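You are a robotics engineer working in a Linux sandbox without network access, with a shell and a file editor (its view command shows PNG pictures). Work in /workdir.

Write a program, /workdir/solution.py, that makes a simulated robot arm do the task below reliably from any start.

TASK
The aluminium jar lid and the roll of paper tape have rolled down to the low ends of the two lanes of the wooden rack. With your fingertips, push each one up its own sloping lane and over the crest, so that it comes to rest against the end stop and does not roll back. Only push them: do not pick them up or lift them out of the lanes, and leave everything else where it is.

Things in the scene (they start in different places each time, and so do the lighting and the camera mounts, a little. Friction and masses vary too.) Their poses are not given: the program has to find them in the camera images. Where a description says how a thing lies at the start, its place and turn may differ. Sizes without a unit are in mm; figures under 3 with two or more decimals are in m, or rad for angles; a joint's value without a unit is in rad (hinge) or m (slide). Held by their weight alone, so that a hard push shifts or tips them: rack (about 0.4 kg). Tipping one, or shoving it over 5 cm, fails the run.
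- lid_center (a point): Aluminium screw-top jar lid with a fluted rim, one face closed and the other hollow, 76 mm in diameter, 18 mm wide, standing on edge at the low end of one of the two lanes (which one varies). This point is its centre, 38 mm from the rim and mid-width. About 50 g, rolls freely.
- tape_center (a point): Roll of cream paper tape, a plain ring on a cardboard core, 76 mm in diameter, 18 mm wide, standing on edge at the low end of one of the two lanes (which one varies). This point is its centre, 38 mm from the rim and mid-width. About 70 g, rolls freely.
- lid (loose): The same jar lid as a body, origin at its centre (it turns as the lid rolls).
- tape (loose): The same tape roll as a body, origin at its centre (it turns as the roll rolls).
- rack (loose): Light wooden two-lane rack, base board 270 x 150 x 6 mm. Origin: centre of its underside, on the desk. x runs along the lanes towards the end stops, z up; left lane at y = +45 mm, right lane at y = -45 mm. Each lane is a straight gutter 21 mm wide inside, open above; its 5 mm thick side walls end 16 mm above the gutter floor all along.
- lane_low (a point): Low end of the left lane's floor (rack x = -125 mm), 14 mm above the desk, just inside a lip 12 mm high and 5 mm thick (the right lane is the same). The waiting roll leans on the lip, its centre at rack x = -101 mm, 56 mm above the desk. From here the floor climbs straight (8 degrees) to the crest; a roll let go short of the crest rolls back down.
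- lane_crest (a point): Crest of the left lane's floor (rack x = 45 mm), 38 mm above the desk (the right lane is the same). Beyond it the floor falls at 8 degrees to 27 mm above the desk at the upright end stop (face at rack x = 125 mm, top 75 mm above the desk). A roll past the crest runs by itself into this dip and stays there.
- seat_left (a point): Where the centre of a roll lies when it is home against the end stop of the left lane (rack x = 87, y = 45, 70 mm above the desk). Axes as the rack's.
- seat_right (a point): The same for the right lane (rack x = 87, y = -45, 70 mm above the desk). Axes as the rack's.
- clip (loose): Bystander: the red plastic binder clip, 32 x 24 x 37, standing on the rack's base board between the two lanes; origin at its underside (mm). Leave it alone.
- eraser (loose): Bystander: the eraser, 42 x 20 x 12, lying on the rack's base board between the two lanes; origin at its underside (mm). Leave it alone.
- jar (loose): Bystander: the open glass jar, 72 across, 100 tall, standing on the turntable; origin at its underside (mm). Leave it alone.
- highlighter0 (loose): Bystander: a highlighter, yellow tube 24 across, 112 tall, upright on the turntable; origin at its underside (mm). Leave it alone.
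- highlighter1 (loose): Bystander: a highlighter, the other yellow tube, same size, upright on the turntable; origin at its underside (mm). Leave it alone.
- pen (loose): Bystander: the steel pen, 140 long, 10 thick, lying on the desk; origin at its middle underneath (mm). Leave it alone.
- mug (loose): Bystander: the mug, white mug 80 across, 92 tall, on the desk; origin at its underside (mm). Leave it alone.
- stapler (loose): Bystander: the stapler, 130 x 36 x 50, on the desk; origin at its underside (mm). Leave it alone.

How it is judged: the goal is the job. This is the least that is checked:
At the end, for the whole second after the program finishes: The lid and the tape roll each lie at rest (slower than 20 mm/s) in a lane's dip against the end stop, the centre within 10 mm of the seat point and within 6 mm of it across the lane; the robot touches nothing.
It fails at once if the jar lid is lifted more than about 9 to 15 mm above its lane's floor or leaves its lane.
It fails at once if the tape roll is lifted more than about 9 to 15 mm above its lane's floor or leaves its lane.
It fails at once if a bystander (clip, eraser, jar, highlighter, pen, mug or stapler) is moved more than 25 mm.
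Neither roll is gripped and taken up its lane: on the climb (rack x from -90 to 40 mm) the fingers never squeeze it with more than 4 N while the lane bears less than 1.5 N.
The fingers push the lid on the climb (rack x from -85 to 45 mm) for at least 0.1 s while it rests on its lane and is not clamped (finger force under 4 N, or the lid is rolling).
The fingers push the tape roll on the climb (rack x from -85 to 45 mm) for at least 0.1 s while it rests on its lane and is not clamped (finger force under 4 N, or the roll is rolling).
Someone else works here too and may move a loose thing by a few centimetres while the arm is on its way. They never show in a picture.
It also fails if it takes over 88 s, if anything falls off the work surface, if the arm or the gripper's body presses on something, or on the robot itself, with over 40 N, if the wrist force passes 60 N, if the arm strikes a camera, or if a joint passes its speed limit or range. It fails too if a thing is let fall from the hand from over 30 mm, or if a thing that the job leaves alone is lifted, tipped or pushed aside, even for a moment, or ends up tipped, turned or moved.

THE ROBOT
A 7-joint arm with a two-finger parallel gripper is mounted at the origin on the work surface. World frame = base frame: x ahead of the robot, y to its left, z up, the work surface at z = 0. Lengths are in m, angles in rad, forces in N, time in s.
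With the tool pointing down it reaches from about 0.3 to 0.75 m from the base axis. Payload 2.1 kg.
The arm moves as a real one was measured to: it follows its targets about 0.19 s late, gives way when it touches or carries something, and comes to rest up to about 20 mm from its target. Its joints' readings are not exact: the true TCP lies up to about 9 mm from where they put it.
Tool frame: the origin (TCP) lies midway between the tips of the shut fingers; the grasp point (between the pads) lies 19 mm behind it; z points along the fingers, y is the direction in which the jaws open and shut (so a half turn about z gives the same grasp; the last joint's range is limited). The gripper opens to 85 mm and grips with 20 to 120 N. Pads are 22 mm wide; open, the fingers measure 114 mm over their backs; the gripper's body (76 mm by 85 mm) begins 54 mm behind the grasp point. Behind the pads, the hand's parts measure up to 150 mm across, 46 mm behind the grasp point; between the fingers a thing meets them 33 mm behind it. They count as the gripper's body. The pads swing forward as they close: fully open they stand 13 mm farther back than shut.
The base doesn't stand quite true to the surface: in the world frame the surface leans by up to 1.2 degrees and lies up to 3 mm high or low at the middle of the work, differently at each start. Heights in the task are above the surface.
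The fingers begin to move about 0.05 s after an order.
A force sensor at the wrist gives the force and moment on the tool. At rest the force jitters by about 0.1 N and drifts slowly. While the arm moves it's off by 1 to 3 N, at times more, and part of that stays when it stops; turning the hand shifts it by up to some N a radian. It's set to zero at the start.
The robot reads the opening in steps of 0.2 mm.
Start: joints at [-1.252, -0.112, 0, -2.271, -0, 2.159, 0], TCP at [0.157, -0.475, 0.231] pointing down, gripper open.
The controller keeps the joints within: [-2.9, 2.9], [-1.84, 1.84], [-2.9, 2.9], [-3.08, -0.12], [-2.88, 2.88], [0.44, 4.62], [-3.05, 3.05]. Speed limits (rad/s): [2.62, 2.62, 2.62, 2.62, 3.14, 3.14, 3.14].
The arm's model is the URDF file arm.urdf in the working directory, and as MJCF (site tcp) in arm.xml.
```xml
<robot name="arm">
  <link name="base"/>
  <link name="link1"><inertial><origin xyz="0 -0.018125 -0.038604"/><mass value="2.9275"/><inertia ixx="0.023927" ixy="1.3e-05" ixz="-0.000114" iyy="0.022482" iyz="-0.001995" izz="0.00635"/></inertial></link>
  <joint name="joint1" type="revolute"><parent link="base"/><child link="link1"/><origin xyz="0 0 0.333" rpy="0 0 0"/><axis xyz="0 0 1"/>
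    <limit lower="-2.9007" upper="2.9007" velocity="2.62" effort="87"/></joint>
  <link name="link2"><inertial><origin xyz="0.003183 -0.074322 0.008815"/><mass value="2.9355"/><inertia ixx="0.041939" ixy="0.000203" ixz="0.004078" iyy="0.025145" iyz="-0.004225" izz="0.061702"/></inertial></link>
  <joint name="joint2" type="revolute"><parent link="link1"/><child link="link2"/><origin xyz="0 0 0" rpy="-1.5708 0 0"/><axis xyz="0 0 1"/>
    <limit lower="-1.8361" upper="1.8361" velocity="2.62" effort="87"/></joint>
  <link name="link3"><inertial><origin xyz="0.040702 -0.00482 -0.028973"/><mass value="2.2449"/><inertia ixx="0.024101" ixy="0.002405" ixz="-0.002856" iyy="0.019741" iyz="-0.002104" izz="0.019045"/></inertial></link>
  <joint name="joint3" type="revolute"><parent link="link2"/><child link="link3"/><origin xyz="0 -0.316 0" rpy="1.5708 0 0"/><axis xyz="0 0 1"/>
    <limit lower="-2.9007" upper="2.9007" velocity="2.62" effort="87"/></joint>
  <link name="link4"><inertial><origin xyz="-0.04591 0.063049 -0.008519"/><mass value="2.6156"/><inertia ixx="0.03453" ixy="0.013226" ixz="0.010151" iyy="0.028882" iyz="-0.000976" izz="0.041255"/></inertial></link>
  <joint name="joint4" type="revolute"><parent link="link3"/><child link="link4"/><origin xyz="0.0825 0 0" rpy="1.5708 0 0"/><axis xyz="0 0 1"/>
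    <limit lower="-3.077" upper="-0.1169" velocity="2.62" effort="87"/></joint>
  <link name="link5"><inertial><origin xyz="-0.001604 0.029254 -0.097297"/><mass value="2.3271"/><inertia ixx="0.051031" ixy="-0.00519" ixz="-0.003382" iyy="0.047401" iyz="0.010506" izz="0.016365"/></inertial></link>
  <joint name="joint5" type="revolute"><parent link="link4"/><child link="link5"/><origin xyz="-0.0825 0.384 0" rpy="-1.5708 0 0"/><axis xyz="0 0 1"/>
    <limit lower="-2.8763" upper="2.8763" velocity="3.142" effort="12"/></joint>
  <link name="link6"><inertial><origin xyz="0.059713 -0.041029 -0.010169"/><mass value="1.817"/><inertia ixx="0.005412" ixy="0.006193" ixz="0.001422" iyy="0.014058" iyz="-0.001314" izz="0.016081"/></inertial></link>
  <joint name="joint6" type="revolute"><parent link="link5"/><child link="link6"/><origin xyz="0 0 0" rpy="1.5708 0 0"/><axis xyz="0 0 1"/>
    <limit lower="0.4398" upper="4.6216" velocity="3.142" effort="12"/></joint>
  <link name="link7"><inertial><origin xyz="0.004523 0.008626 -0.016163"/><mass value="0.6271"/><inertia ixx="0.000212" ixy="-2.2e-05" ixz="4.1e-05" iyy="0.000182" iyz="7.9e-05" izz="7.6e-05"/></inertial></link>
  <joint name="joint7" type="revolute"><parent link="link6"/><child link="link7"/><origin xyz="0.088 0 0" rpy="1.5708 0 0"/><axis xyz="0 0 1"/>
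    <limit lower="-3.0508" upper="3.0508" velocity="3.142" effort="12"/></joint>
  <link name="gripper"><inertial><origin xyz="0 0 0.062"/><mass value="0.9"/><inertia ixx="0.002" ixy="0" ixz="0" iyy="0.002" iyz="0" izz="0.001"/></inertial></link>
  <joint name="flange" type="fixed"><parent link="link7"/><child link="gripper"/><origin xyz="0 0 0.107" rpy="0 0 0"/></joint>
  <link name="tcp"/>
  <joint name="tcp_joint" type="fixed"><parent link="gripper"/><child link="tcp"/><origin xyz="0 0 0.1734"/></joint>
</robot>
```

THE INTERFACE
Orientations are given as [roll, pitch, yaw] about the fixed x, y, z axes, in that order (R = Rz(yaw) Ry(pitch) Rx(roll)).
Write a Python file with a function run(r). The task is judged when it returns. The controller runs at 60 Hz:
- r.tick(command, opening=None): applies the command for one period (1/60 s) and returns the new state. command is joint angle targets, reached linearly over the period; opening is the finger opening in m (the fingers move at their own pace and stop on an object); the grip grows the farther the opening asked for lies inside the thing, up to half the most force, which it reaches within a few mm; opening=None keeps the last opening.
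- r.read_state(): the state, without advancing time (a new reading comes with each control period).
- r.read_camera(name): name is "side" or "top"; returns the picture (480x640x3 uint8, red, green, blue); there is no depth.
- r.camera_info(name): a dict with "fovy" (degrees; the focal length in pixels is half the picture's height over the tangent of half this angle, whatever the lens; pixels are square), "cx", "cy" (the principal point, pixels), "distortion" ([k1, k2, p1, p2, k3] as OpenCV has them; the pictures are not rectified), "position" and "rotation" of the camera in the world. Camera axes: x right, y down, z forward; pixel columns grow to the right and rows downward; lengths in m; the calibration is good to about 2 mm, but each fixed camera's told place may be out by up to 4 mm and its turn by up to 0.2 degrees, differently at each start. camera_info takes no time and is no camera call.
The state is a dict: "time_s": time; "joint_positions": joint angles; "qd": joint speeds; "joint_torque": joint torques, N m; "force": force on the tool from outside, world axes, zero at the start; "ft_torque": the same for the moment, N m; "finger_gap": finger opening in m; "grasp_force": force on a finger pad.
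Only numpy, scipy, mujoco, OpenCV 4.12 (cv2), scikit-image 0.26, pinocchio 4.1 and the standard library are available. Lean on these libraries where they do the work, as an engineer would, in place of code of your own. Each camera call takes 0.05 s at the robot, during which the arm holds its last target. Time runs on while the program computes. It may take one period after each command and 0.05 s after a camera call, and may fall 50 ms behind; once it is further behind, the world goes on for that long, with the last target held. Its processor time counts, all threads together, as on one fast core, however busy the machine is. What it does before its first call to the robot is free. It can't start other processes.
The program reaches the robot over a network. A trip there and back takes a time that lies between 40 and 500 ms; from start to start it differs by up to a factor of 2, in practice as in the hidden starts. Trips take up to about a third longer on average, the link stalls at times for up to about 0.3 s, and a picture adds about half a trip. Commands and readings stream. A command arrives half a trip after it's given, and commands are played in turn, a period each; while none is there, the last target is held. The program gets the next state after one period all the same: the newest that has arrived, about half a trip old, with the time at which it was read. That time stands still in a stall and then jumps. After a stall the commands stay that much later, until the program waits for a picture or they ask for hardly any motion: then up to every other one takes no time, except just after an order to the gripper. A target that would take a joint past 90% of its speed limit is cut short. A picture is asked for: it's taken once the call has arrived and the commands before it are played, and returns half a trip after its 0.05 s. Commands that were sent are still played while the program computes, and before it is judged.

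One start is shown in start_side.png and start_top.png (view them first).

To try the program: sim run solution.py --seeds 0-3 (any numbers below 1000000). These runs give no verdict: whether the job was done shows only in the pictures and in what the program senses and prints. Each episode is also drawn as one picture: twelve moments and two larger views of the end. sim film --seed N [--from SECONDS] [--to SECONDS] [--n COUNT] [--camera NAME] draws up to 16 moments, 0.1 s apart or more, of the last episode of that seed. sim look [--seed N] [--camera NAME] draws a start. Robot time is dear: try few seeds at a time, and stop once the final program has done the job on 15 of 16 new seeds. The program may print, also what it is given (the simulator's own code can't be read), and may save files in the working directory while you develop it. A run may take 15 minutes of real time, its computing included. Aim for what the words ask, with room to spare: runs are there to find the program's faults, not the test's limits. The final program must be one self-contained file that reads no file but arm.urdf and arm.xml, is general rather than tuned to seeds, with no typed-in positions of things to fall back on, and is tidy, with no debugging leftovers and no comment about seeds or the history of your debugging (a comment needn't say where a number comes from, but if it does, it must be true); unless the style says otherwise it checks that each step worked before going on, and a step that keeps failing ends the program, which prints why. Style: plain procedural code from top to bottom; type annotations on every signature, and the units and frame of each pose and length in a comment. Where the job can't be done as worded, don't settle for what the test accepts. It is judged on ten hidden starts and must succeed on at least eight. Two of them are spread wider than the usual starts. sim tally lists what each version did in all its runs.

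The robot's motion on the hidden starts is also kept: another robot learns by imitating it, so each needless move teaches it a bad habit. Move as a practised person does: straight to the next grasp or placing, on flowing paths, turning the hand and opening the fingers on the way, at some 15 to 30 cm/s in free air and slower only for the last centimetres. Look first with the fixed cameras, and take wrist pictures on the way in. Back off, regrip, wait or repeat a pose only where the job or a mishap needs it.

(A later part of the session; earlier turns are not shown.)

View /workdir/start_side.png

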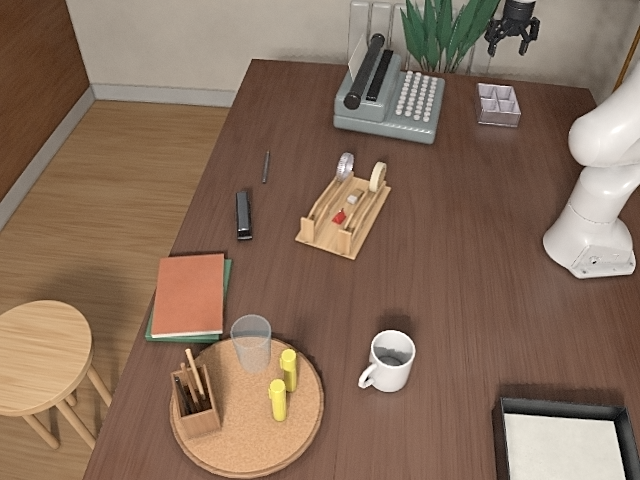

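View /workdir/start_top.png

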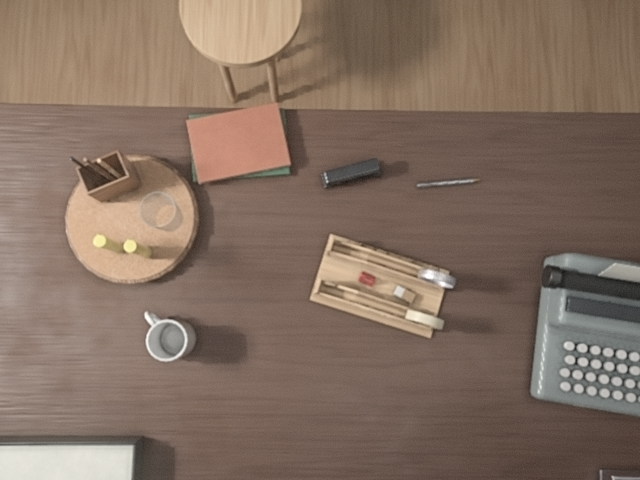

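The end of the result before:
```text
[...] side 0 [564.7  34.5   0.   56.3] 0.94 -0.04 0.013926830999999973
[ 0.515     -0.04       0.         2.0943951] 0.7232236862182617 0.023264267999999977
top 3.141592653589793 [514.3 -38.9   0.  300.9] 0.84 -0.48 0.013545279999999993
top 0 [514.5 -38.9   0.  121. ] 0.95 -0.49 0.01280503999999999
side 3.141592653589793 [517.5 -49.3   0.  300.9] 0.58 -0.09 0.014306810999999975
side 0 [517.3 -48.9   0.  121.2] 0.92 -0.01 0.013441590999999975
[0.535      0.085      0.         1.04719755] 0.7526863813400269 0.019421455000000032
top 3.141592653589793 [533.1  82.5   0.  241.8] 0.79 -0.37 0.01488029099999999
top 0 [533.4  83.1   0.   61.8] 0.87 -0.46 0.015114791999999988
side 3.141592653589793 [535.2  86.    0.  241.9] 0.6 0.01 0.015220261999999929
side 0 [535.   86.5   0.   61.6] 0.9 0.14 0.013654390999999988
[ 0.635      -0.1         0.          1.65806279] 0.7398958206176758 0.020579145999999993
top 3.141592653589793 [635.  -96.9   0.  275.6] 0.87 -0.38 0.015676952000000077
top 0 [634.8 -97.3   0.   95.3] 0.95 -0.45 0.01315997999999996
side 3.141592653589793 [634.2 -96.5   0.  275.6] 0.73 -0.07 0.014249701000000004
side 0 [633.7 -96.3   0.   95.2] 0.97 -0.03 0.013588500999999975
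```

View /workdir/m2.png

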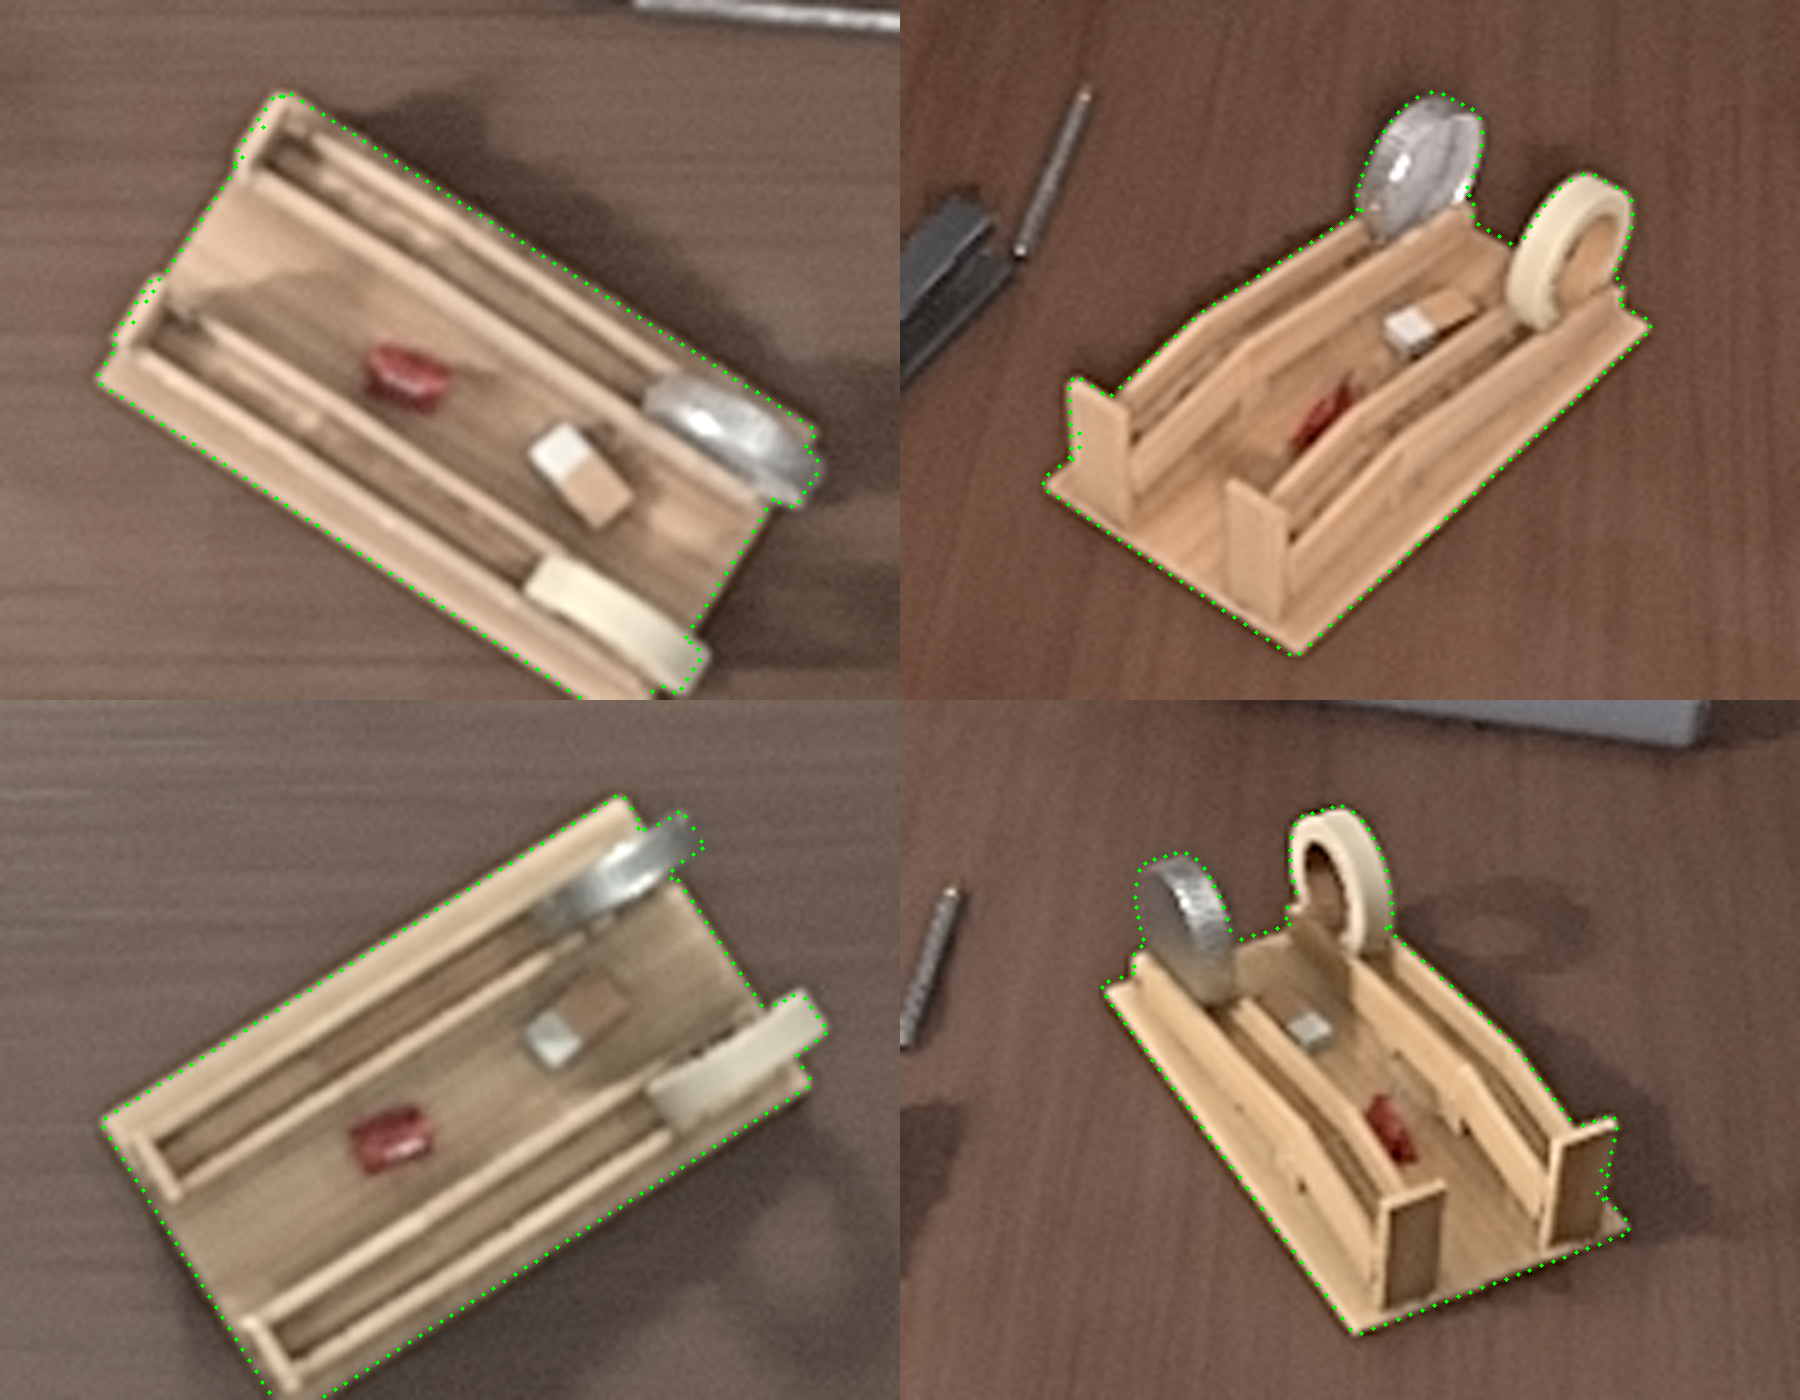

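```bash
cd /workdir; (sed '/^if __name__/,$d' vis.py; cat <<'E'
import mujoco, pickle, time
M=mujoco.MjModel.from_xml_path('arm.xml'); D=mujoco.MjData(M)
def fk(q):
    D.qpos[:]=q; mujoco.mj_kinematics(M,D); return D.site_xpos[0].copy(),D.site_xmat[0].reshape(3,3).copy()
def ik(q,p,R):
    q=q.copy(); J=np.zeros((6,7))
    for _ in range(3):
        pp,RR=fk(q); mujoco.mj_comPos(M,D); mujoco.mj_jacSite(M,D,J[:3],J[3:],0)
        e=np.r_[p-pp,Rotation.from_matrix(R@RR.T).as_rotvec()]
        q+=J.T@np.linalg.solve(J@J.T+1e-5*np.eye(6),e)
    return q
def run(r):
    log=[]; pics=[]
    s=r.read_state(); q=s['joint_positions'].copy()
    cams={n:camera_model(r.camera_info(n)) for n in('top','side')}
    def shot():
        im={n:r.read_camera(n) for n in cams}; s=r.tick(q); pics.append((im,s)); return im
    F={n:features(i) for n,i in shot().items()}
    p0,val=coarse(cams['top'],F['top'][1]); parts=rack_parts([WAIT,WAIT])
    p0=max((fit(cams['side'],F['side'],p0+[0,0,0,fl],parts) for fl in (0,np.pi)),key=lambda x:x[1])[0]
    pose=fit(cams['top'],F['top'],p0,parts)[0]; print(pose)
    t=np.radians(15); z=np.array([np.sin(t),0,-np.cos(t)]); x=np.array([-np.cos(t),0,-np.sin(t)])
    Rg=rz(pose[3])@np.c_[x,np.cross(z,x),z]
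    def move(pt,T,hold=0):
        nonlocal q
        pa,Ra=fk(q); pb=to_world(pose,np.array(pt)); w=Rotation.from_matrix(Rg@Ra.T).as_rotvec(); n=int(T*60)
        for k in range(1,n+1+int(hold*60)):
            u=min(k/n,1); u=u**3*(10-15*u+6*u*u)
            q=ik(q,pa+u*(pb-pa),Rotation.from_rotvec(w*u).as_matrix()@Ra)
            s=r.tick(q,0.0); log.append((q.copy(),s))
    move([-.18,.045,.13],2.6,1); shot()
    move([-.175,.045,.05],1,1); shot()
    move([-.175,-.045,.05],1,1); shot()
    move([-.175,-.045,.13],1,0)
    move([0,-.045,.155],2,1); shot()
    pickle.dump(dict(log=log,pics=pics,cams=cams,pose=pose),open('data/e_%d.pkl'%int(pose[0]*1e4),'wb'))
E
) > exp.py; sim run exp.py --seeds 0-2; ls data
```

```text
seed 0: ran (16.14 s, 0.07 s of it while the program computed)
  peaks (forces smoothed over 0.04 s; joint_speed as a share of its limit): {'wrist_N': 0.79, 'joint_speed': 0.32}
  printed:
    [0.57015731 0.03682532 0.         0.98584207]
seed 1: ran (16.26 s, 0.07 s of it while the program computed)
  peaks (forces smoothed over 0.04 s; joint_speed as a share of its limit): {'wrist_N': 0.87, 'joint_speed': 0.22}
  printed:
    [ 0.51444061 -0.03890574  0.          2.11187783]
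seed 2: ran (16.87 s, 0.07 s of it while the program computed)
  peaks (forces smoothed over 0.04 s; joint_speed as a share of its limit): {'wrist_N': 0.74, 'joint_speed': 0.3}
  printed:
    [0.53341696 0.08310305 0.         1.07904987]
seed 0 drawn, picture: /workdir/pics/film_7_0.png
seed 1 drawn, picture: /workdir/pics/film_7_1.png
seed 2 drawn, picture: /workdir/pics/film_7_2.png
3 run
e_5144.pkl
e_5334.pkl
e_5701.pkl
g_1799217707534.pkl
g_1799217707579.pkl
g_1799217707675.pkl
g_1799217707790.pkl
```

```bash
cd /workdir; cat > an.py <<'E'
from exp import *
import glob
rows=[]
for f in sorted(glob.glob('data/e_*')):
    d=pickle.load(open(f,'rb')); pose=d['pose']; print(f)
    for k,(q,s) in enumerate(d['log']):
        if k%20==0:
            a=(fk(q)[0]-pose[:3])@rz(pose[3]); b=(fk(s['joint_positions'])[0]-pose[:3])@rz(pose[3])
            if f.endswith('5701.pkl') or k in(200,320,440,680): print(k,round(s['time_s'],2),(a*1e3).round(0),((b-a)*1e3).round(1),((s['joint_positions']-q)*1e3).round(0),s['force'].round(1))
    for n in('top','side'):
        r=[]
        for im,s in d['pics'][1:]:
            p,R=fk(s['joint_positions']); u=project(d['cams'][n],p[None])[0]; c=u.astype(int)-[45,42]
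            i=cv2.resize(im[n][c[1]:c[1]+70,c[0]:c[0]+90,::-1],None,fx=5,fy=5,interpolation=cv2.INTER_CUBIC)
            cv2.circle(i,tuple(((u-c+.5)*5).astype(int).tolist()),3,(0,255,0),-1); r.append(i)
        rows.append(np.hstack(r))
cv2.imwrite('m2.png',np.vstack(rows))
E
python an.py
```

View /workdir/m2.png

View /workdir/pics/film_7_1.png

```text
data/e_5144.pkl
200 3.95 [-180.   45.  130.] [ 4.   3.4 -4.9] [  0. -13.  -9. -33.  18.  25. -23.] [ 0.3  0.2 -0.5]
320 6.62 [-175.   45.   50.] [ 5.9  2.1 -3.8] [-11.  10.   8.   2.  14. -16. -21.] [ 0.   0.1 -0.3]
440 9.26 [-175.  -45.   50.] [ 5.3  2.3 -3.7] [ -9. -12.   3. -35.  15.  24. -18.] [ 0.3  0.2 -0. ]
680 13.9 [ -0. -45. 155.] [-2.5  3.1 -7.1] [  1.  30.  -3.  23. -22. -23. -10.] [ 0.5  0.3 -0.2]
data/e_5334.pkl
200 4.07 [-180.   45.  130.] [-6.8  8.4 -2.9] [ -9.  -8.  -5.  -9. -19. -25. -14.] [-0.1 -0.5  0.2]
320 6.81 [-175.   45.   50.] [-4.2  8.2 -2.6] [ -6.  -5.  -5.  -9.  -5. -23.  10.] [ 0.2 -0.6  0.1]
440 9.6 [-175.  -45.   50.] [-1.7  5.8 -3.2] [-15.  -4.  14. -20.  21.  16. -27.] [-0.3 -0.5  0.1]
680 14.33 [  0. -45. 155.] [-6.9  7.  -4.7] [ -4. -12.  -4. -22.  21.  -4. -28.] [-0.2 -0.1  0.1]
data/e_5701.pkl
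0 0.64 [-653.   64.  228.] [-0. -0. -0.] [ 0.  0. -0. -0.  0.  0. -0.] [-0.1  0.   0.2]
20 0.97 [-644.   64.  226.] [-8.3  1.7 -0.4] [ -6.  12.  -8.  12.  -4.  -1. -29.] [-0.3 -0.3 -0.2]
40 1.31 [-598.   62.  216.] [-50.8   4.7   5.5] [ -34.   59.  -48.   78.  -33.   -6. -162.] [-1.2 -0.   0.2]
60 1.65 [-510.   58.  198.] [-97.8   2.3  10.1] [ -69.  114.  -96.  147.  -98.  -25. -293.] [-0.   0.2  0.9]
80 1.98 [-400.   54.  175.] [-119.7    1.4   17.3] [-102.   96. -136.  148. -166.  -75. -366.] [ 0.1 -0.9  0.3]
100 2.31 [-293.   50.  153.] [-115.1    2.4   19.3] [-114.   27. -150.   89. -189. -125. -364.] [0.4 0.8 1.5]
120 2.65 [-217.   46.  138.] [-80.9   5.5  14.1] [ -81.  -37. -115.   18. -129. -130. -270.] [ 1.4 -0.2  0.2]
140 2.98 [-184.   45.  131.] [-39.5   8.1   8.5] [ -36.  -52.  -54.  -11.  -57.  -88. -136.] [ 1.2 -0.9  0.7]
160 3.31 [-180.   45.  130.] [-11.3   9.3  -1.3] [-10. -18. -10. -13. -24. -35. -34.] [ 1.5 -0.8 -0.1]
180 3.65 [-180.   45.  130.] [-7.7  9.2 -3.7] [ -7.  -9.  -4. -13. -19. -23. -14.] [ 0.7 -0.6  0.3]
200 3.98 [-180.   45.  130.] [-7.7  9.1 -3.7] [ -7.  -9.  -4. -13. -18. -23. -13.] [ 0.9 -0.7  0.3]
220 4.92 [-180.   45.  130.] [-7.8  9.2 -3.3] [ -7. -10.  -5. -12. -18. -24. -13.] [ 0.8 -0.7  0.2]
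240 5.26 [-178.   45.  102.] [-9.5  8.9 23.9] [  -8.  -92.  -18.   -0.  -14. -116.   -6.] [ 0.9 -0.9  0.6]
260 5.58 [-176.   45.   58.] [-9.5  5.  51.1] [ -14. -185.  -13.    1.   14. -197.   -5.] [ 0.7 -0.7  1.4]
280 5.92 [-175.   45.   50.] [-5.3  6.7 14. ] [ -9. -64.  -1. -10.  21. -72.  -7.] [ 1.7 -0.7  0.9]
300 6.25 [-175.   45.   50.] [-4.   9.2 -3.4] [ -8.  -4.  -1. -10.  13. -23.  -7.] [ 1.  -0.8  0.2]
320 6.59 [-175.   45.   50.] [-3.3  8.4 -2.8] [ -7.  -4.  -1.  -9.  13. -22.  -7.] [ 1.1 -0.6  0.4]
340 7.52 [-175.   45.   50.] [-3.3  8.8 -2.8] [ -7.  -5.  -1. -10.  15. -22.  -8.] [ 1.1 -0.8  0.4]
360 7.85 [-175.   14.   50.] [-3.3 39.2 -2.6] [-16. -75.  45. -97. 120.  -2. -69.] [ 0.9 -0.7  0.3]
380 8.19 [-175.  -36.   50.] [-4.6 62.3  2.5] [ -42. -148.   88. -194.  150.   48.  -96.] [0.5 0.4 0.8]
400 8.53 [-175.  -45.   50.] [-5.3 22.   2.2] [-26. -59.  32. -82.  47.  30. -41.] [ 1.1 -0.3  0.1]
420 8.85 [-175.  -45.   50.] [-2.9  6.  -2.9] [-17.  -6.  14. -23.  21.  16. -29.] [ 1.  -0.6  0. ]
440 9.18 [-175.  -45.   50.] [-1.4  6.  -3.2] [-15.  -4.  13. -21.  21.  16. -27.] [ 0.7 -0.8  0.5]
460 10.14 [-175.  -45.   50.] [-1.5  5.9 -3.6] [-14.  -3.  13. -21.  20.  17. -27.] [ 0.6 -0.8  0.5]
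480 10.47 [-175.  -45.   78.] [ -1.4   5.9 -30.8] [ -1.  67.  -1. -21.  -2.  83. -26.] [ 1.  -0.5  0.6]
500 10.81 [-175.  -45.  122.] [  0.4   2.4 -61.6] [ 14. 149. -13. -15. -33. 147. -21.] [ 0.6 -1.5 -0.2]
520 11.14 [-175.  -45.  130.] [ -0.6  -1.2 -24. ] [ 15.  59. -14.  -1. -26.  53. -10.] [ 0.3 -0.8  1.2]
540 11.48 [-164.  -45.  132.] [-12.7  -0.1  -8.8] [  2.  11. -22.  -9. -12.  12. -33.] [ 0.9 -0.6 -0.3]
560 11.82 [-127.  -45.  137.] [-42.8   2.2 -13.7] [ -42.   -9.  -34.  -42.   15.    7. -105.] [ 0.5 -1.5  0.2]
580 12.15 [-74. -45. 144.] [-60.4   6.3 -13.3] [ -75.  -50.  -29.  -87.   69.    6. -165.] [ 1.7 -1.2  0.1]
600 12.47 [-27. -45. 151.] [-56.4   9.  -10. ] [ -75.  -75.  -14. -109.   85.   13. -159.] [ 0.3 -0.1  1.1]
620 12.82 [ -3. -45. 155.] [-31.7   8.6  -7.1] [-42. -54.  -4. -81.  57.  20. -93.] [ 0.8 -0.7  0.1]
640 13.15 [ -0. -45. 155.] [-9.4  6.6 -5.2] [ -8. -22.  -3. -41.  27.  19. -38.] [ 1.6 -0.7  0.3]
660 13.48 [ -0. -45. 155.] [-5.3  5.2 -5.3] [ -3. -11.  -3. -29.  21.  16. -28.] [ 0.6 -0.6  0.4]
680 13.8 [  0. -45. 155.] [-5.2  5.1 -5.3] [ -3. -11.  -3. -28.  21.  16. -28.] [ 0.6 -0.8  0.4]
```

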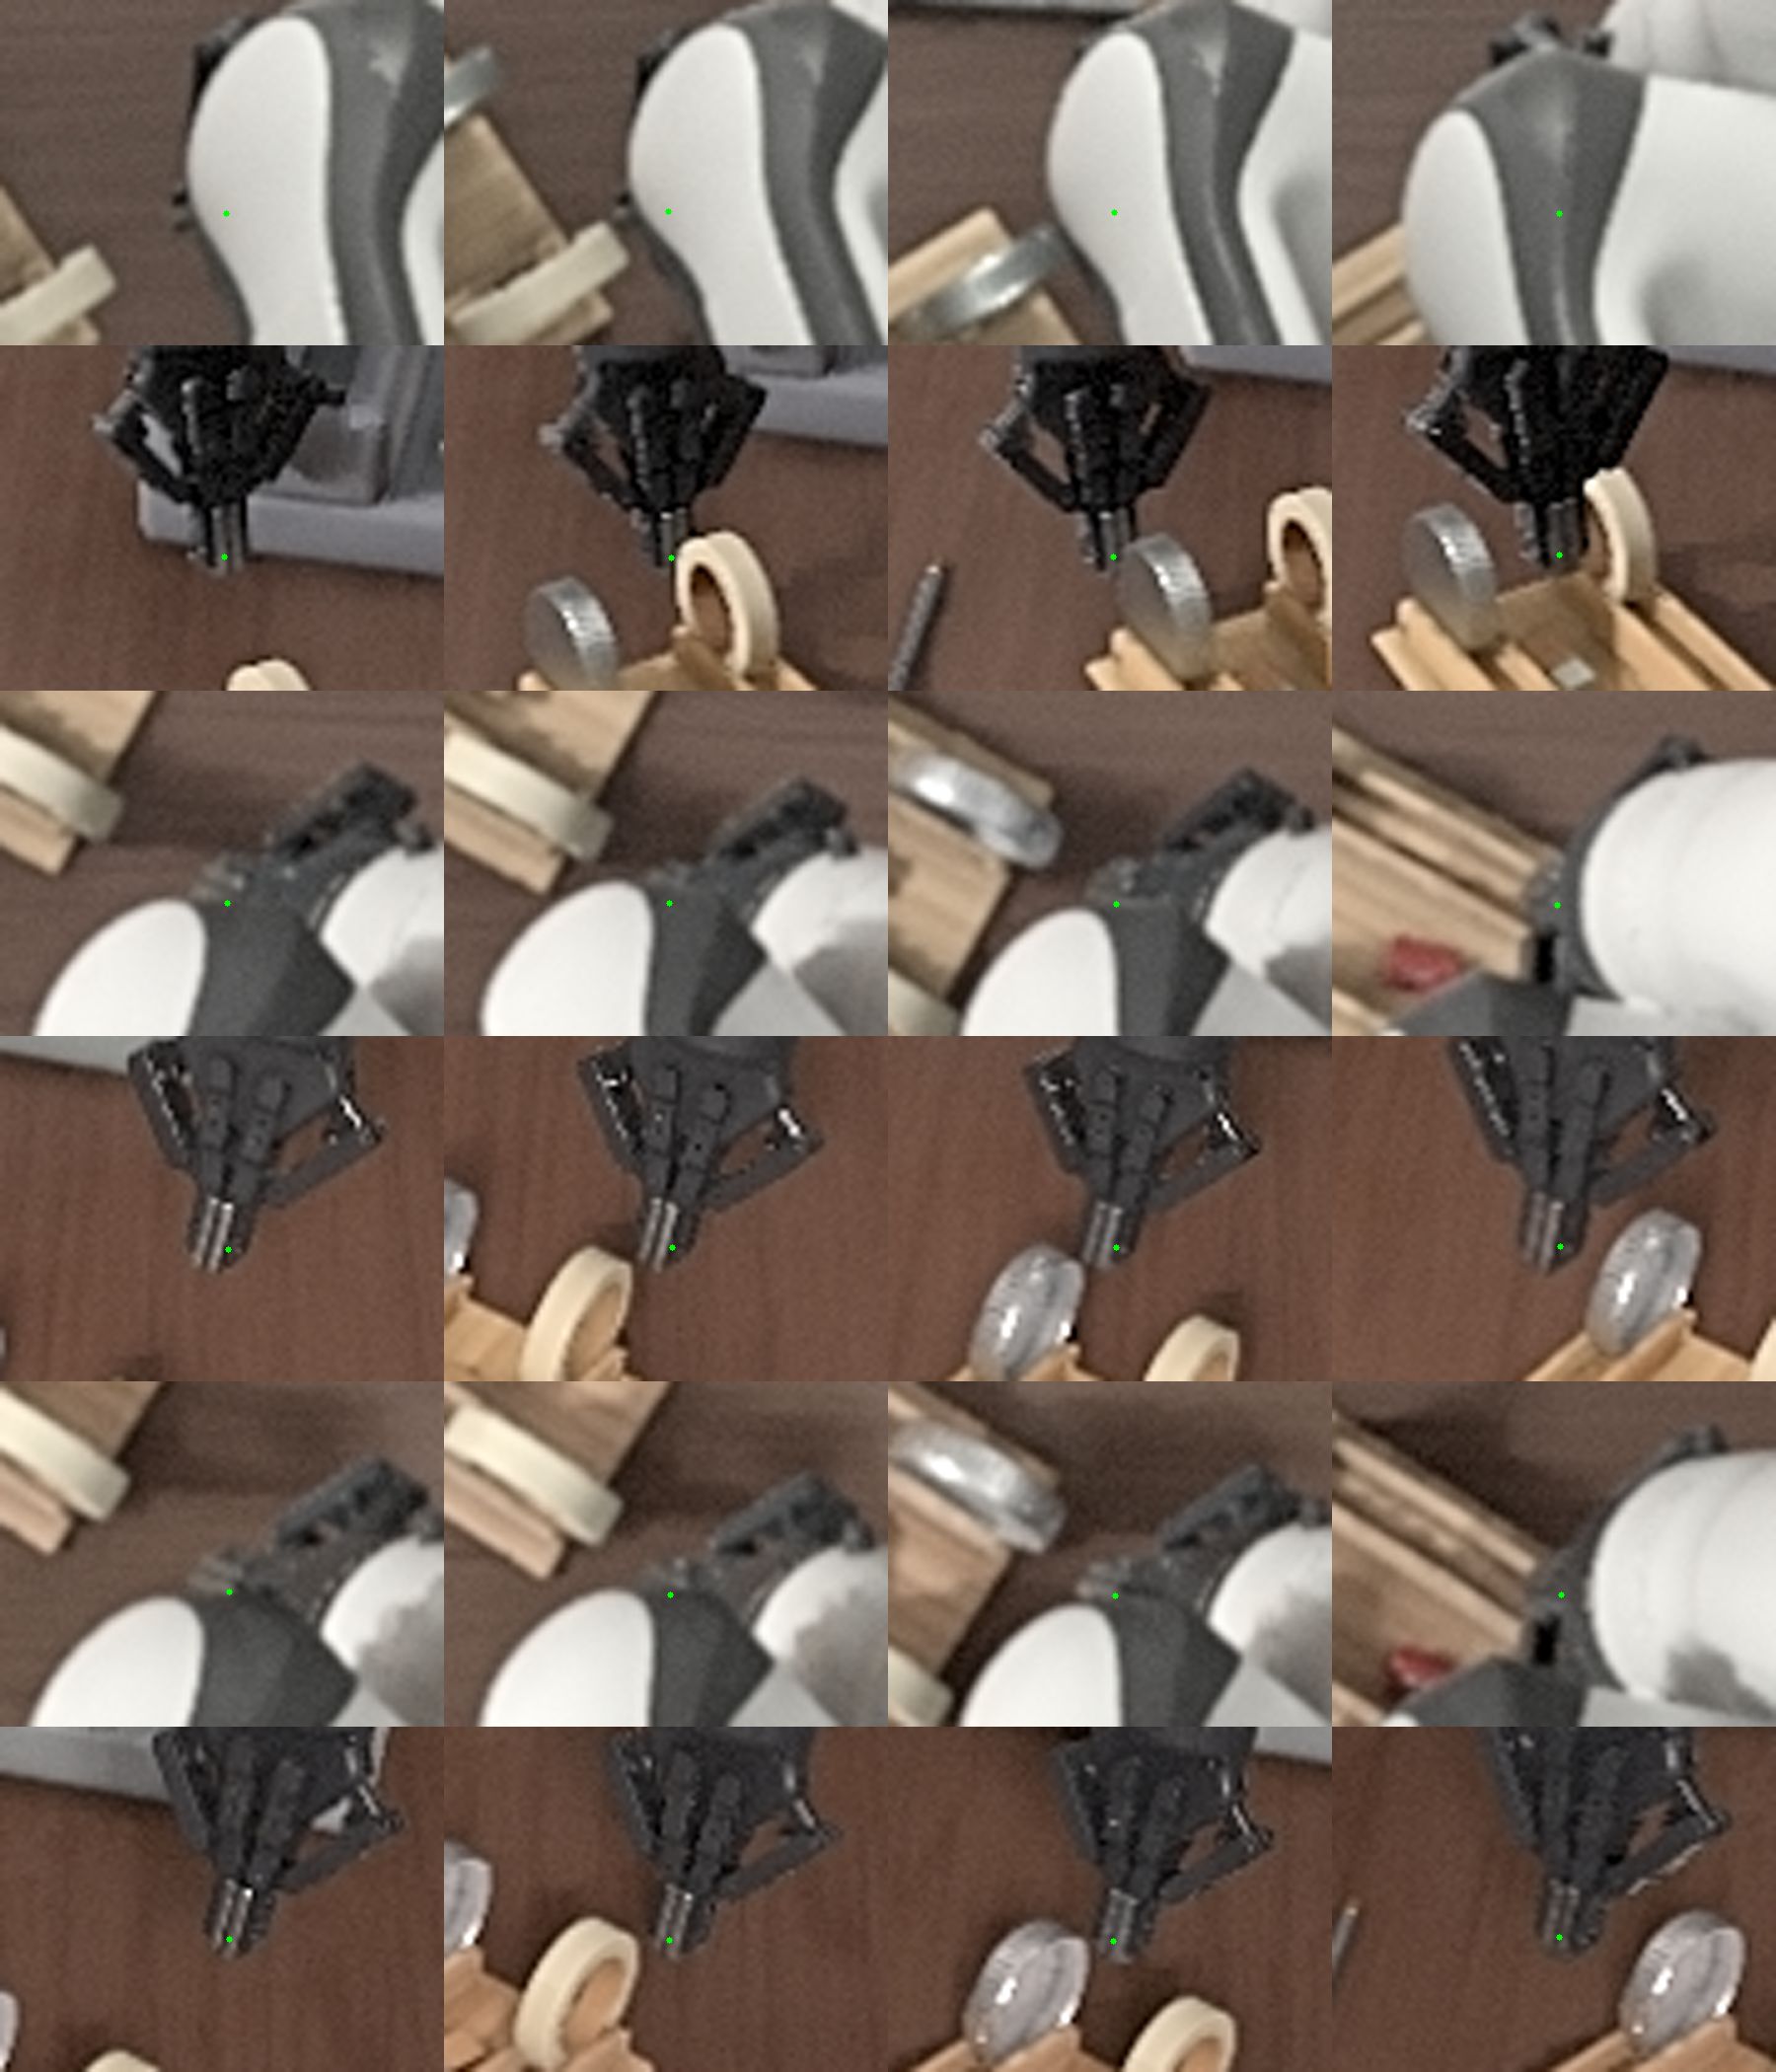

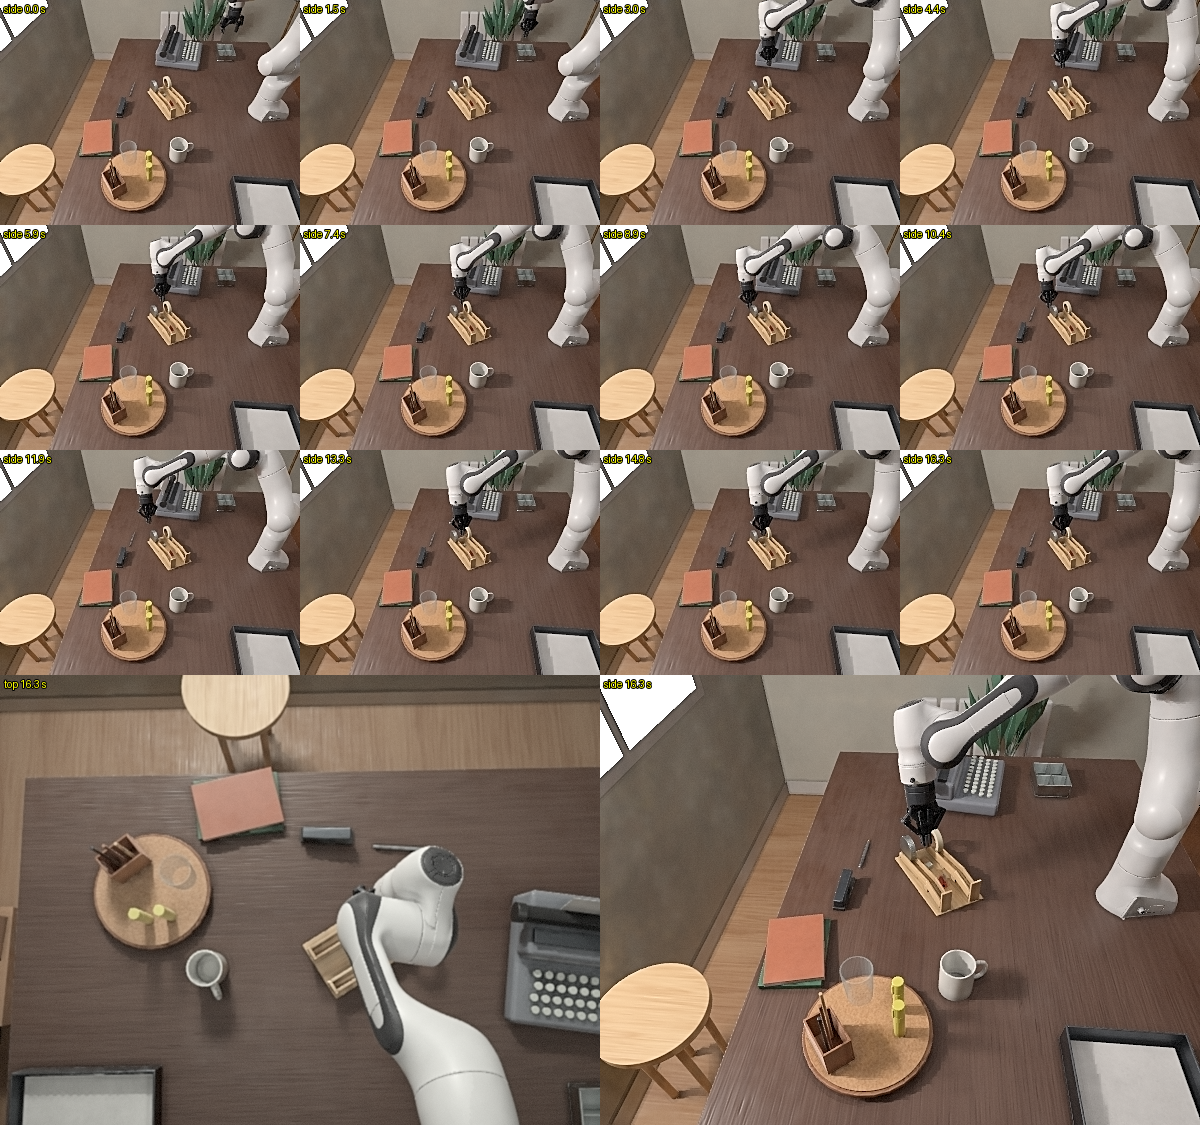

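```bash
cd /workdir; cat > idn.py <<'E'
import pickle,glob,numpy as np
np.set_printoptions(precision=3,suppress=True,linewidth=150)
W,H=1500,200
import cv2
canvas=np.full((7*H,W,3),255,np.uint8)
for fi,f in enumerate(sorted(glob.glob('data/e_*'))):
    d=pickle.load(open(f,'rb'))
    U=np.array([l[0] for l in d['log']]);Q=np.array([l[1]['joint_positions'] for l in d['log']]);V=np.array([l[1]['qd'] for l in d['log']]);T=np.array([l[1]['time_s'] for l in d['log']])
    print(f,np.unique(np.round(np.diff(T)*60),return_counts=True))
    A=np.gradient(V,axis=0)*60
    for dl in (8,10,12,14):
      out=[]
      for j in range(7):
        e=(U[:-dl,j]-Q[dl:,j]); v=V[dl:,j]; m=abs(v)>.02
        X=np.c_[v,np.sign(v),np.ones_like(v)][m]
        c=np.linalg.lstsq(X,e[m],rcond=None)[0]; out.append(np.r_[c*1e3,np.std(X@c-e[m])*1e3])
        if dl==12:
            for a,b in zip(v,e-c[0]*v): cv2.circle(canvas,(int(W/2+a*1500),int(H*j+H/2-b*2000)),1,[(255,0,0),(0,150,0),(0,0,255)][fi],-1)
            cv2.line(canvas,(0,H*j+H//2),(W,H*j+H//2),(0,0,0))
      if dl in (10,12): print(dl);print(np.array(out).T.round(1))
cv2.imwrite('m2.png',canvas)
E
python idn.py
```

View /workdir/m2.png

```text
data/e_5144.pkl (array([ 0.,  1.,  2.,  3., 40., 41.]), array([ 71, 560,  58,   3,   2,   1]))
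10
[[187.4 284.1 183.5 309.3 250.7 175.2 214.5]
 [  3.7  10.7   5.9  11.6  13.9  31.1   7. ]
 [  3.7  -8.1  -0.6   5.2   0.3  -1.1   7. ]
 [ 10.3  20.7   5.2  22.6   4.1  11.9   8. ]]
12
[[158.8 258.3 152.5 281.8 217.3 154.  182. ]
 [  3.4   9.7   6.   10.9  14.2  30.3   7.1]
 [  3.4  -8.4  -0.9   5.2   0.2  -1.    7.1]
 [  8.2  17.2   4.   18.1   3.5  10.    6.3]]
data/e_5334.pkl (array([ 0.,  1.,  2.,  3.,  6., 45., 46., 47.]), array([ 87, 531,  70,   3,   1,   1,   1,   1]))
10
[[225.5 213.3 228.3 318.4 229.  214.7 241. ]
 [  4.   32.7   9.5   6.3  20.4  28.9  14.6]
 [  4.   -9.   -5.7   3.8  -1.4   6.2   8.1]
 [  8.3  30.4   9.5  22.1  16.3  24.7  18.6]]
12
[[194.1 203.8 197.3 297.1 201.5 200.4 210.1]
 [  4.   29.8   9.7   4.8  19.8  25.8  14.8]
 [  4.   -9.   -6.    4.1  -1.8   5.6   7.4]
 [  6.6  25.5   7.2  18.   11.7  19.4  13.8]]
data/e_5701.pkl (array([ 0.,  1.,  2., 38., 39.]), array([ 93, 508,  91,   2,   1]))
10
[[158.5 189.  175.3 275.2 179.5 194.4 190.9]
 [  4.8  26.8  10.1   6.4  18.9  22.   10.5]
 [  4.8  -9.1  -6.3   4.7  -1.1   4.6  10.5]
 [  6.1  19.6   6.3  16.3   7.7  14.2  12.5]]
12
[[126.6 173.8 143.2 249.9 149.  173.3 159. ]
 [  4.8  24.6  10.3   5.5  18.6  20.1  10.4]
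 [  4.8  -9.3  -6.5   4.7  -1.2   4.2  10.4]
 [  5.2  15.8   4.5  13.2   4.8  10.1   9. ]]
```

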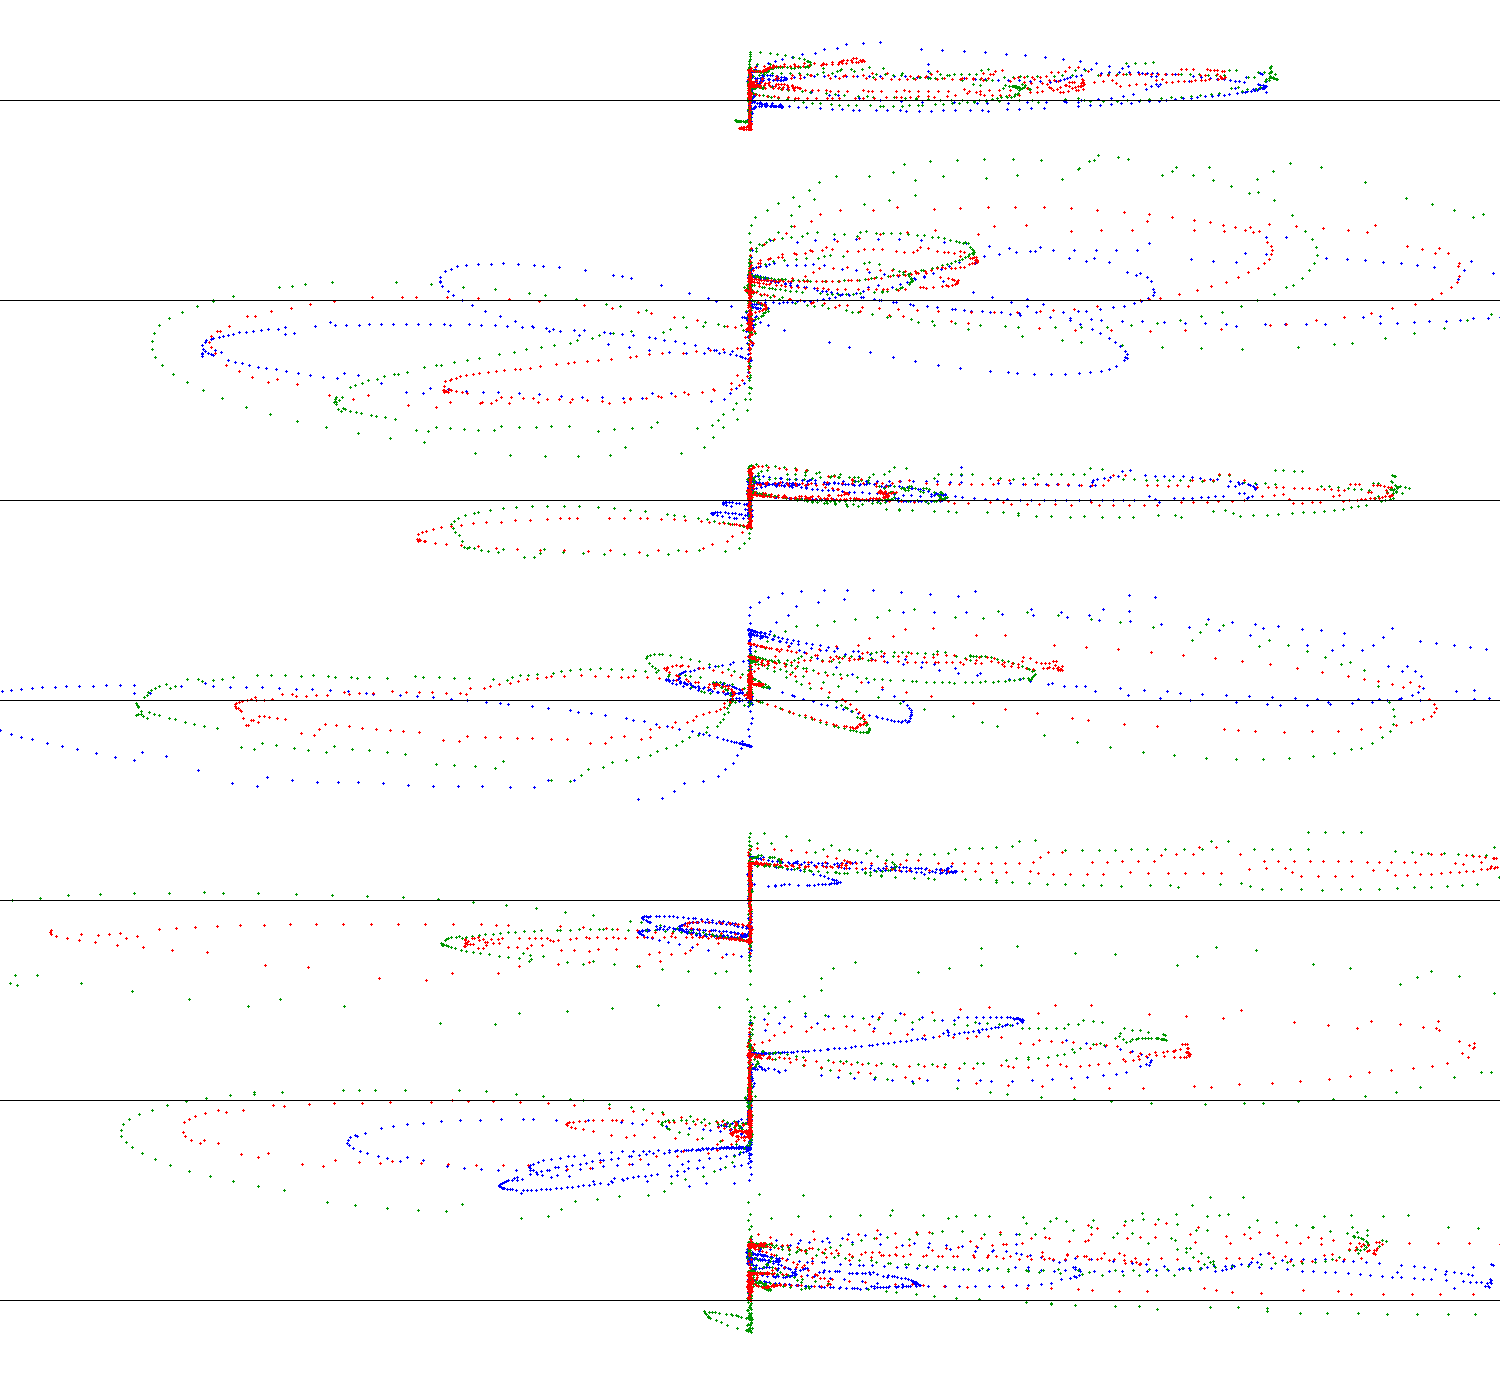

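```bash
cd /workdir; cat > idn.py <<'E'
from exp import *
import glob
from scipy.ndimage import gaussian_filter1d as gf
np.set_printoptions(precision=3,suppress=True,linewidth=150)
S=[]
for f in sorted(glob.glob('data/e_*')):
    d=pickle.load(open(f,'rb'))
    U=np.array([l[0] for l in d['log']]);Q=np.array([l[1]['joint_positions'] for l in d['log']]);V=np.array([l[1]['qd'] for l in d['log']]);T=np.array([l[1]['time_s'] for l in d['log']])
    cuts=[0,*(np.where(np.diff(T)>.4)[0]+1),len(T)]
    for a,b in zip(cuts,cuts[1:]):
        t,i=np.unique(T[a:b],return_index=True); k=np.arange(b-a)/60; off=np.median(T[a:b]-k)
        I=lambda X:np.array([np.interp(k+off,t,X[a:b][i,j]) for j in range(7)]).T
        q,v=I(Q),I(V); acc=gf(v,1.5,axis=0,order=1)*60
        Js=[];Ma=[]
        for qq,aa in zip(q,acc):
            D.qpos[:]=qq; mujoco.mj_forward(M,D); J=np.zeros((6,7)); mujoco.mj_jacSite(M,D,J[:3],J[3:],0); Js.append(J); o=np.zeros(7); mujoco.mj_mulM(M,D,o,aa); Ma.append(o)
        S.append((k,U[a:b],q,v,np.array(Js),np.array(Ma)))
def res(p):
    Kq,Dq,fr,b=p[:28].reshape(4,7); kx,kr,dx,dr,L=p[28:33]; out=[]
    for (k,U,q,v,J,Ma),dl in zip(S,p[33:]):
        e=np.array([np.interp(k-dl,k,U[:,j]) for j in range(7)]).T-q
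        J=J.copy(); ax=np.einsum('nij->nij',J[:,3:,6:7])[:,:,0]
        J[:,:3]+=np.cross(J[:,3:].transpose(0,2,1),-L*ax[:,None]).transpose(0,2,1)
        w=np.einsum('nij,nj->ni',J,e)*np.repeat([kx,kr],3)-np.einsum('nij,nj->ni',J,v)*np.repeat([dx,dr],3)
        tau=Kq*e-Dq*v+np.einsum('nij,ni->nj',J,w)-Ma-fr*np.sign(v)-b
        out.append((tau*(abs(v)>.015))[15:].ravel())
    return np.r_[np.concatenate(out),(p[:14]-p0[:14])/p0[:14]*3]
p0=np.r_[40,30,50,25,35,25,10,4,6,5,5,3,2,1,[.5]*7,[0]*7,750,15,37,2,.17,[.18]*len(S)]
r=least_squares(res,p0,loss='soft_l1',f_scale=.1,x_scale=abs(p0)+.1)
print(r.x[:28].reshape(4,7),r.x[28:33],r.x[33:],np.std(r.fun[r.fun!=0]))
E
python idn.py
```

```text
[[30.63  17.692 30.12   8.123  6.978  9.135  1.912]
 [ 6.248  4.761  5.4    2.588  1.113  1.441  0.352]
 [ 3.922  0.695  0.431  0.394  0.207  0.203  0.139]
 [-3.397 -0.895  0.142  0.719  0.054  0.219 -0.021]] [222.171   6.442  34.949   1.393   0.185] [0.196 0.165 0.166 0.192 0.221 0.236 0.229 0.227 0.17  0.172 0.165 0.172] 0.15685683233862605
```

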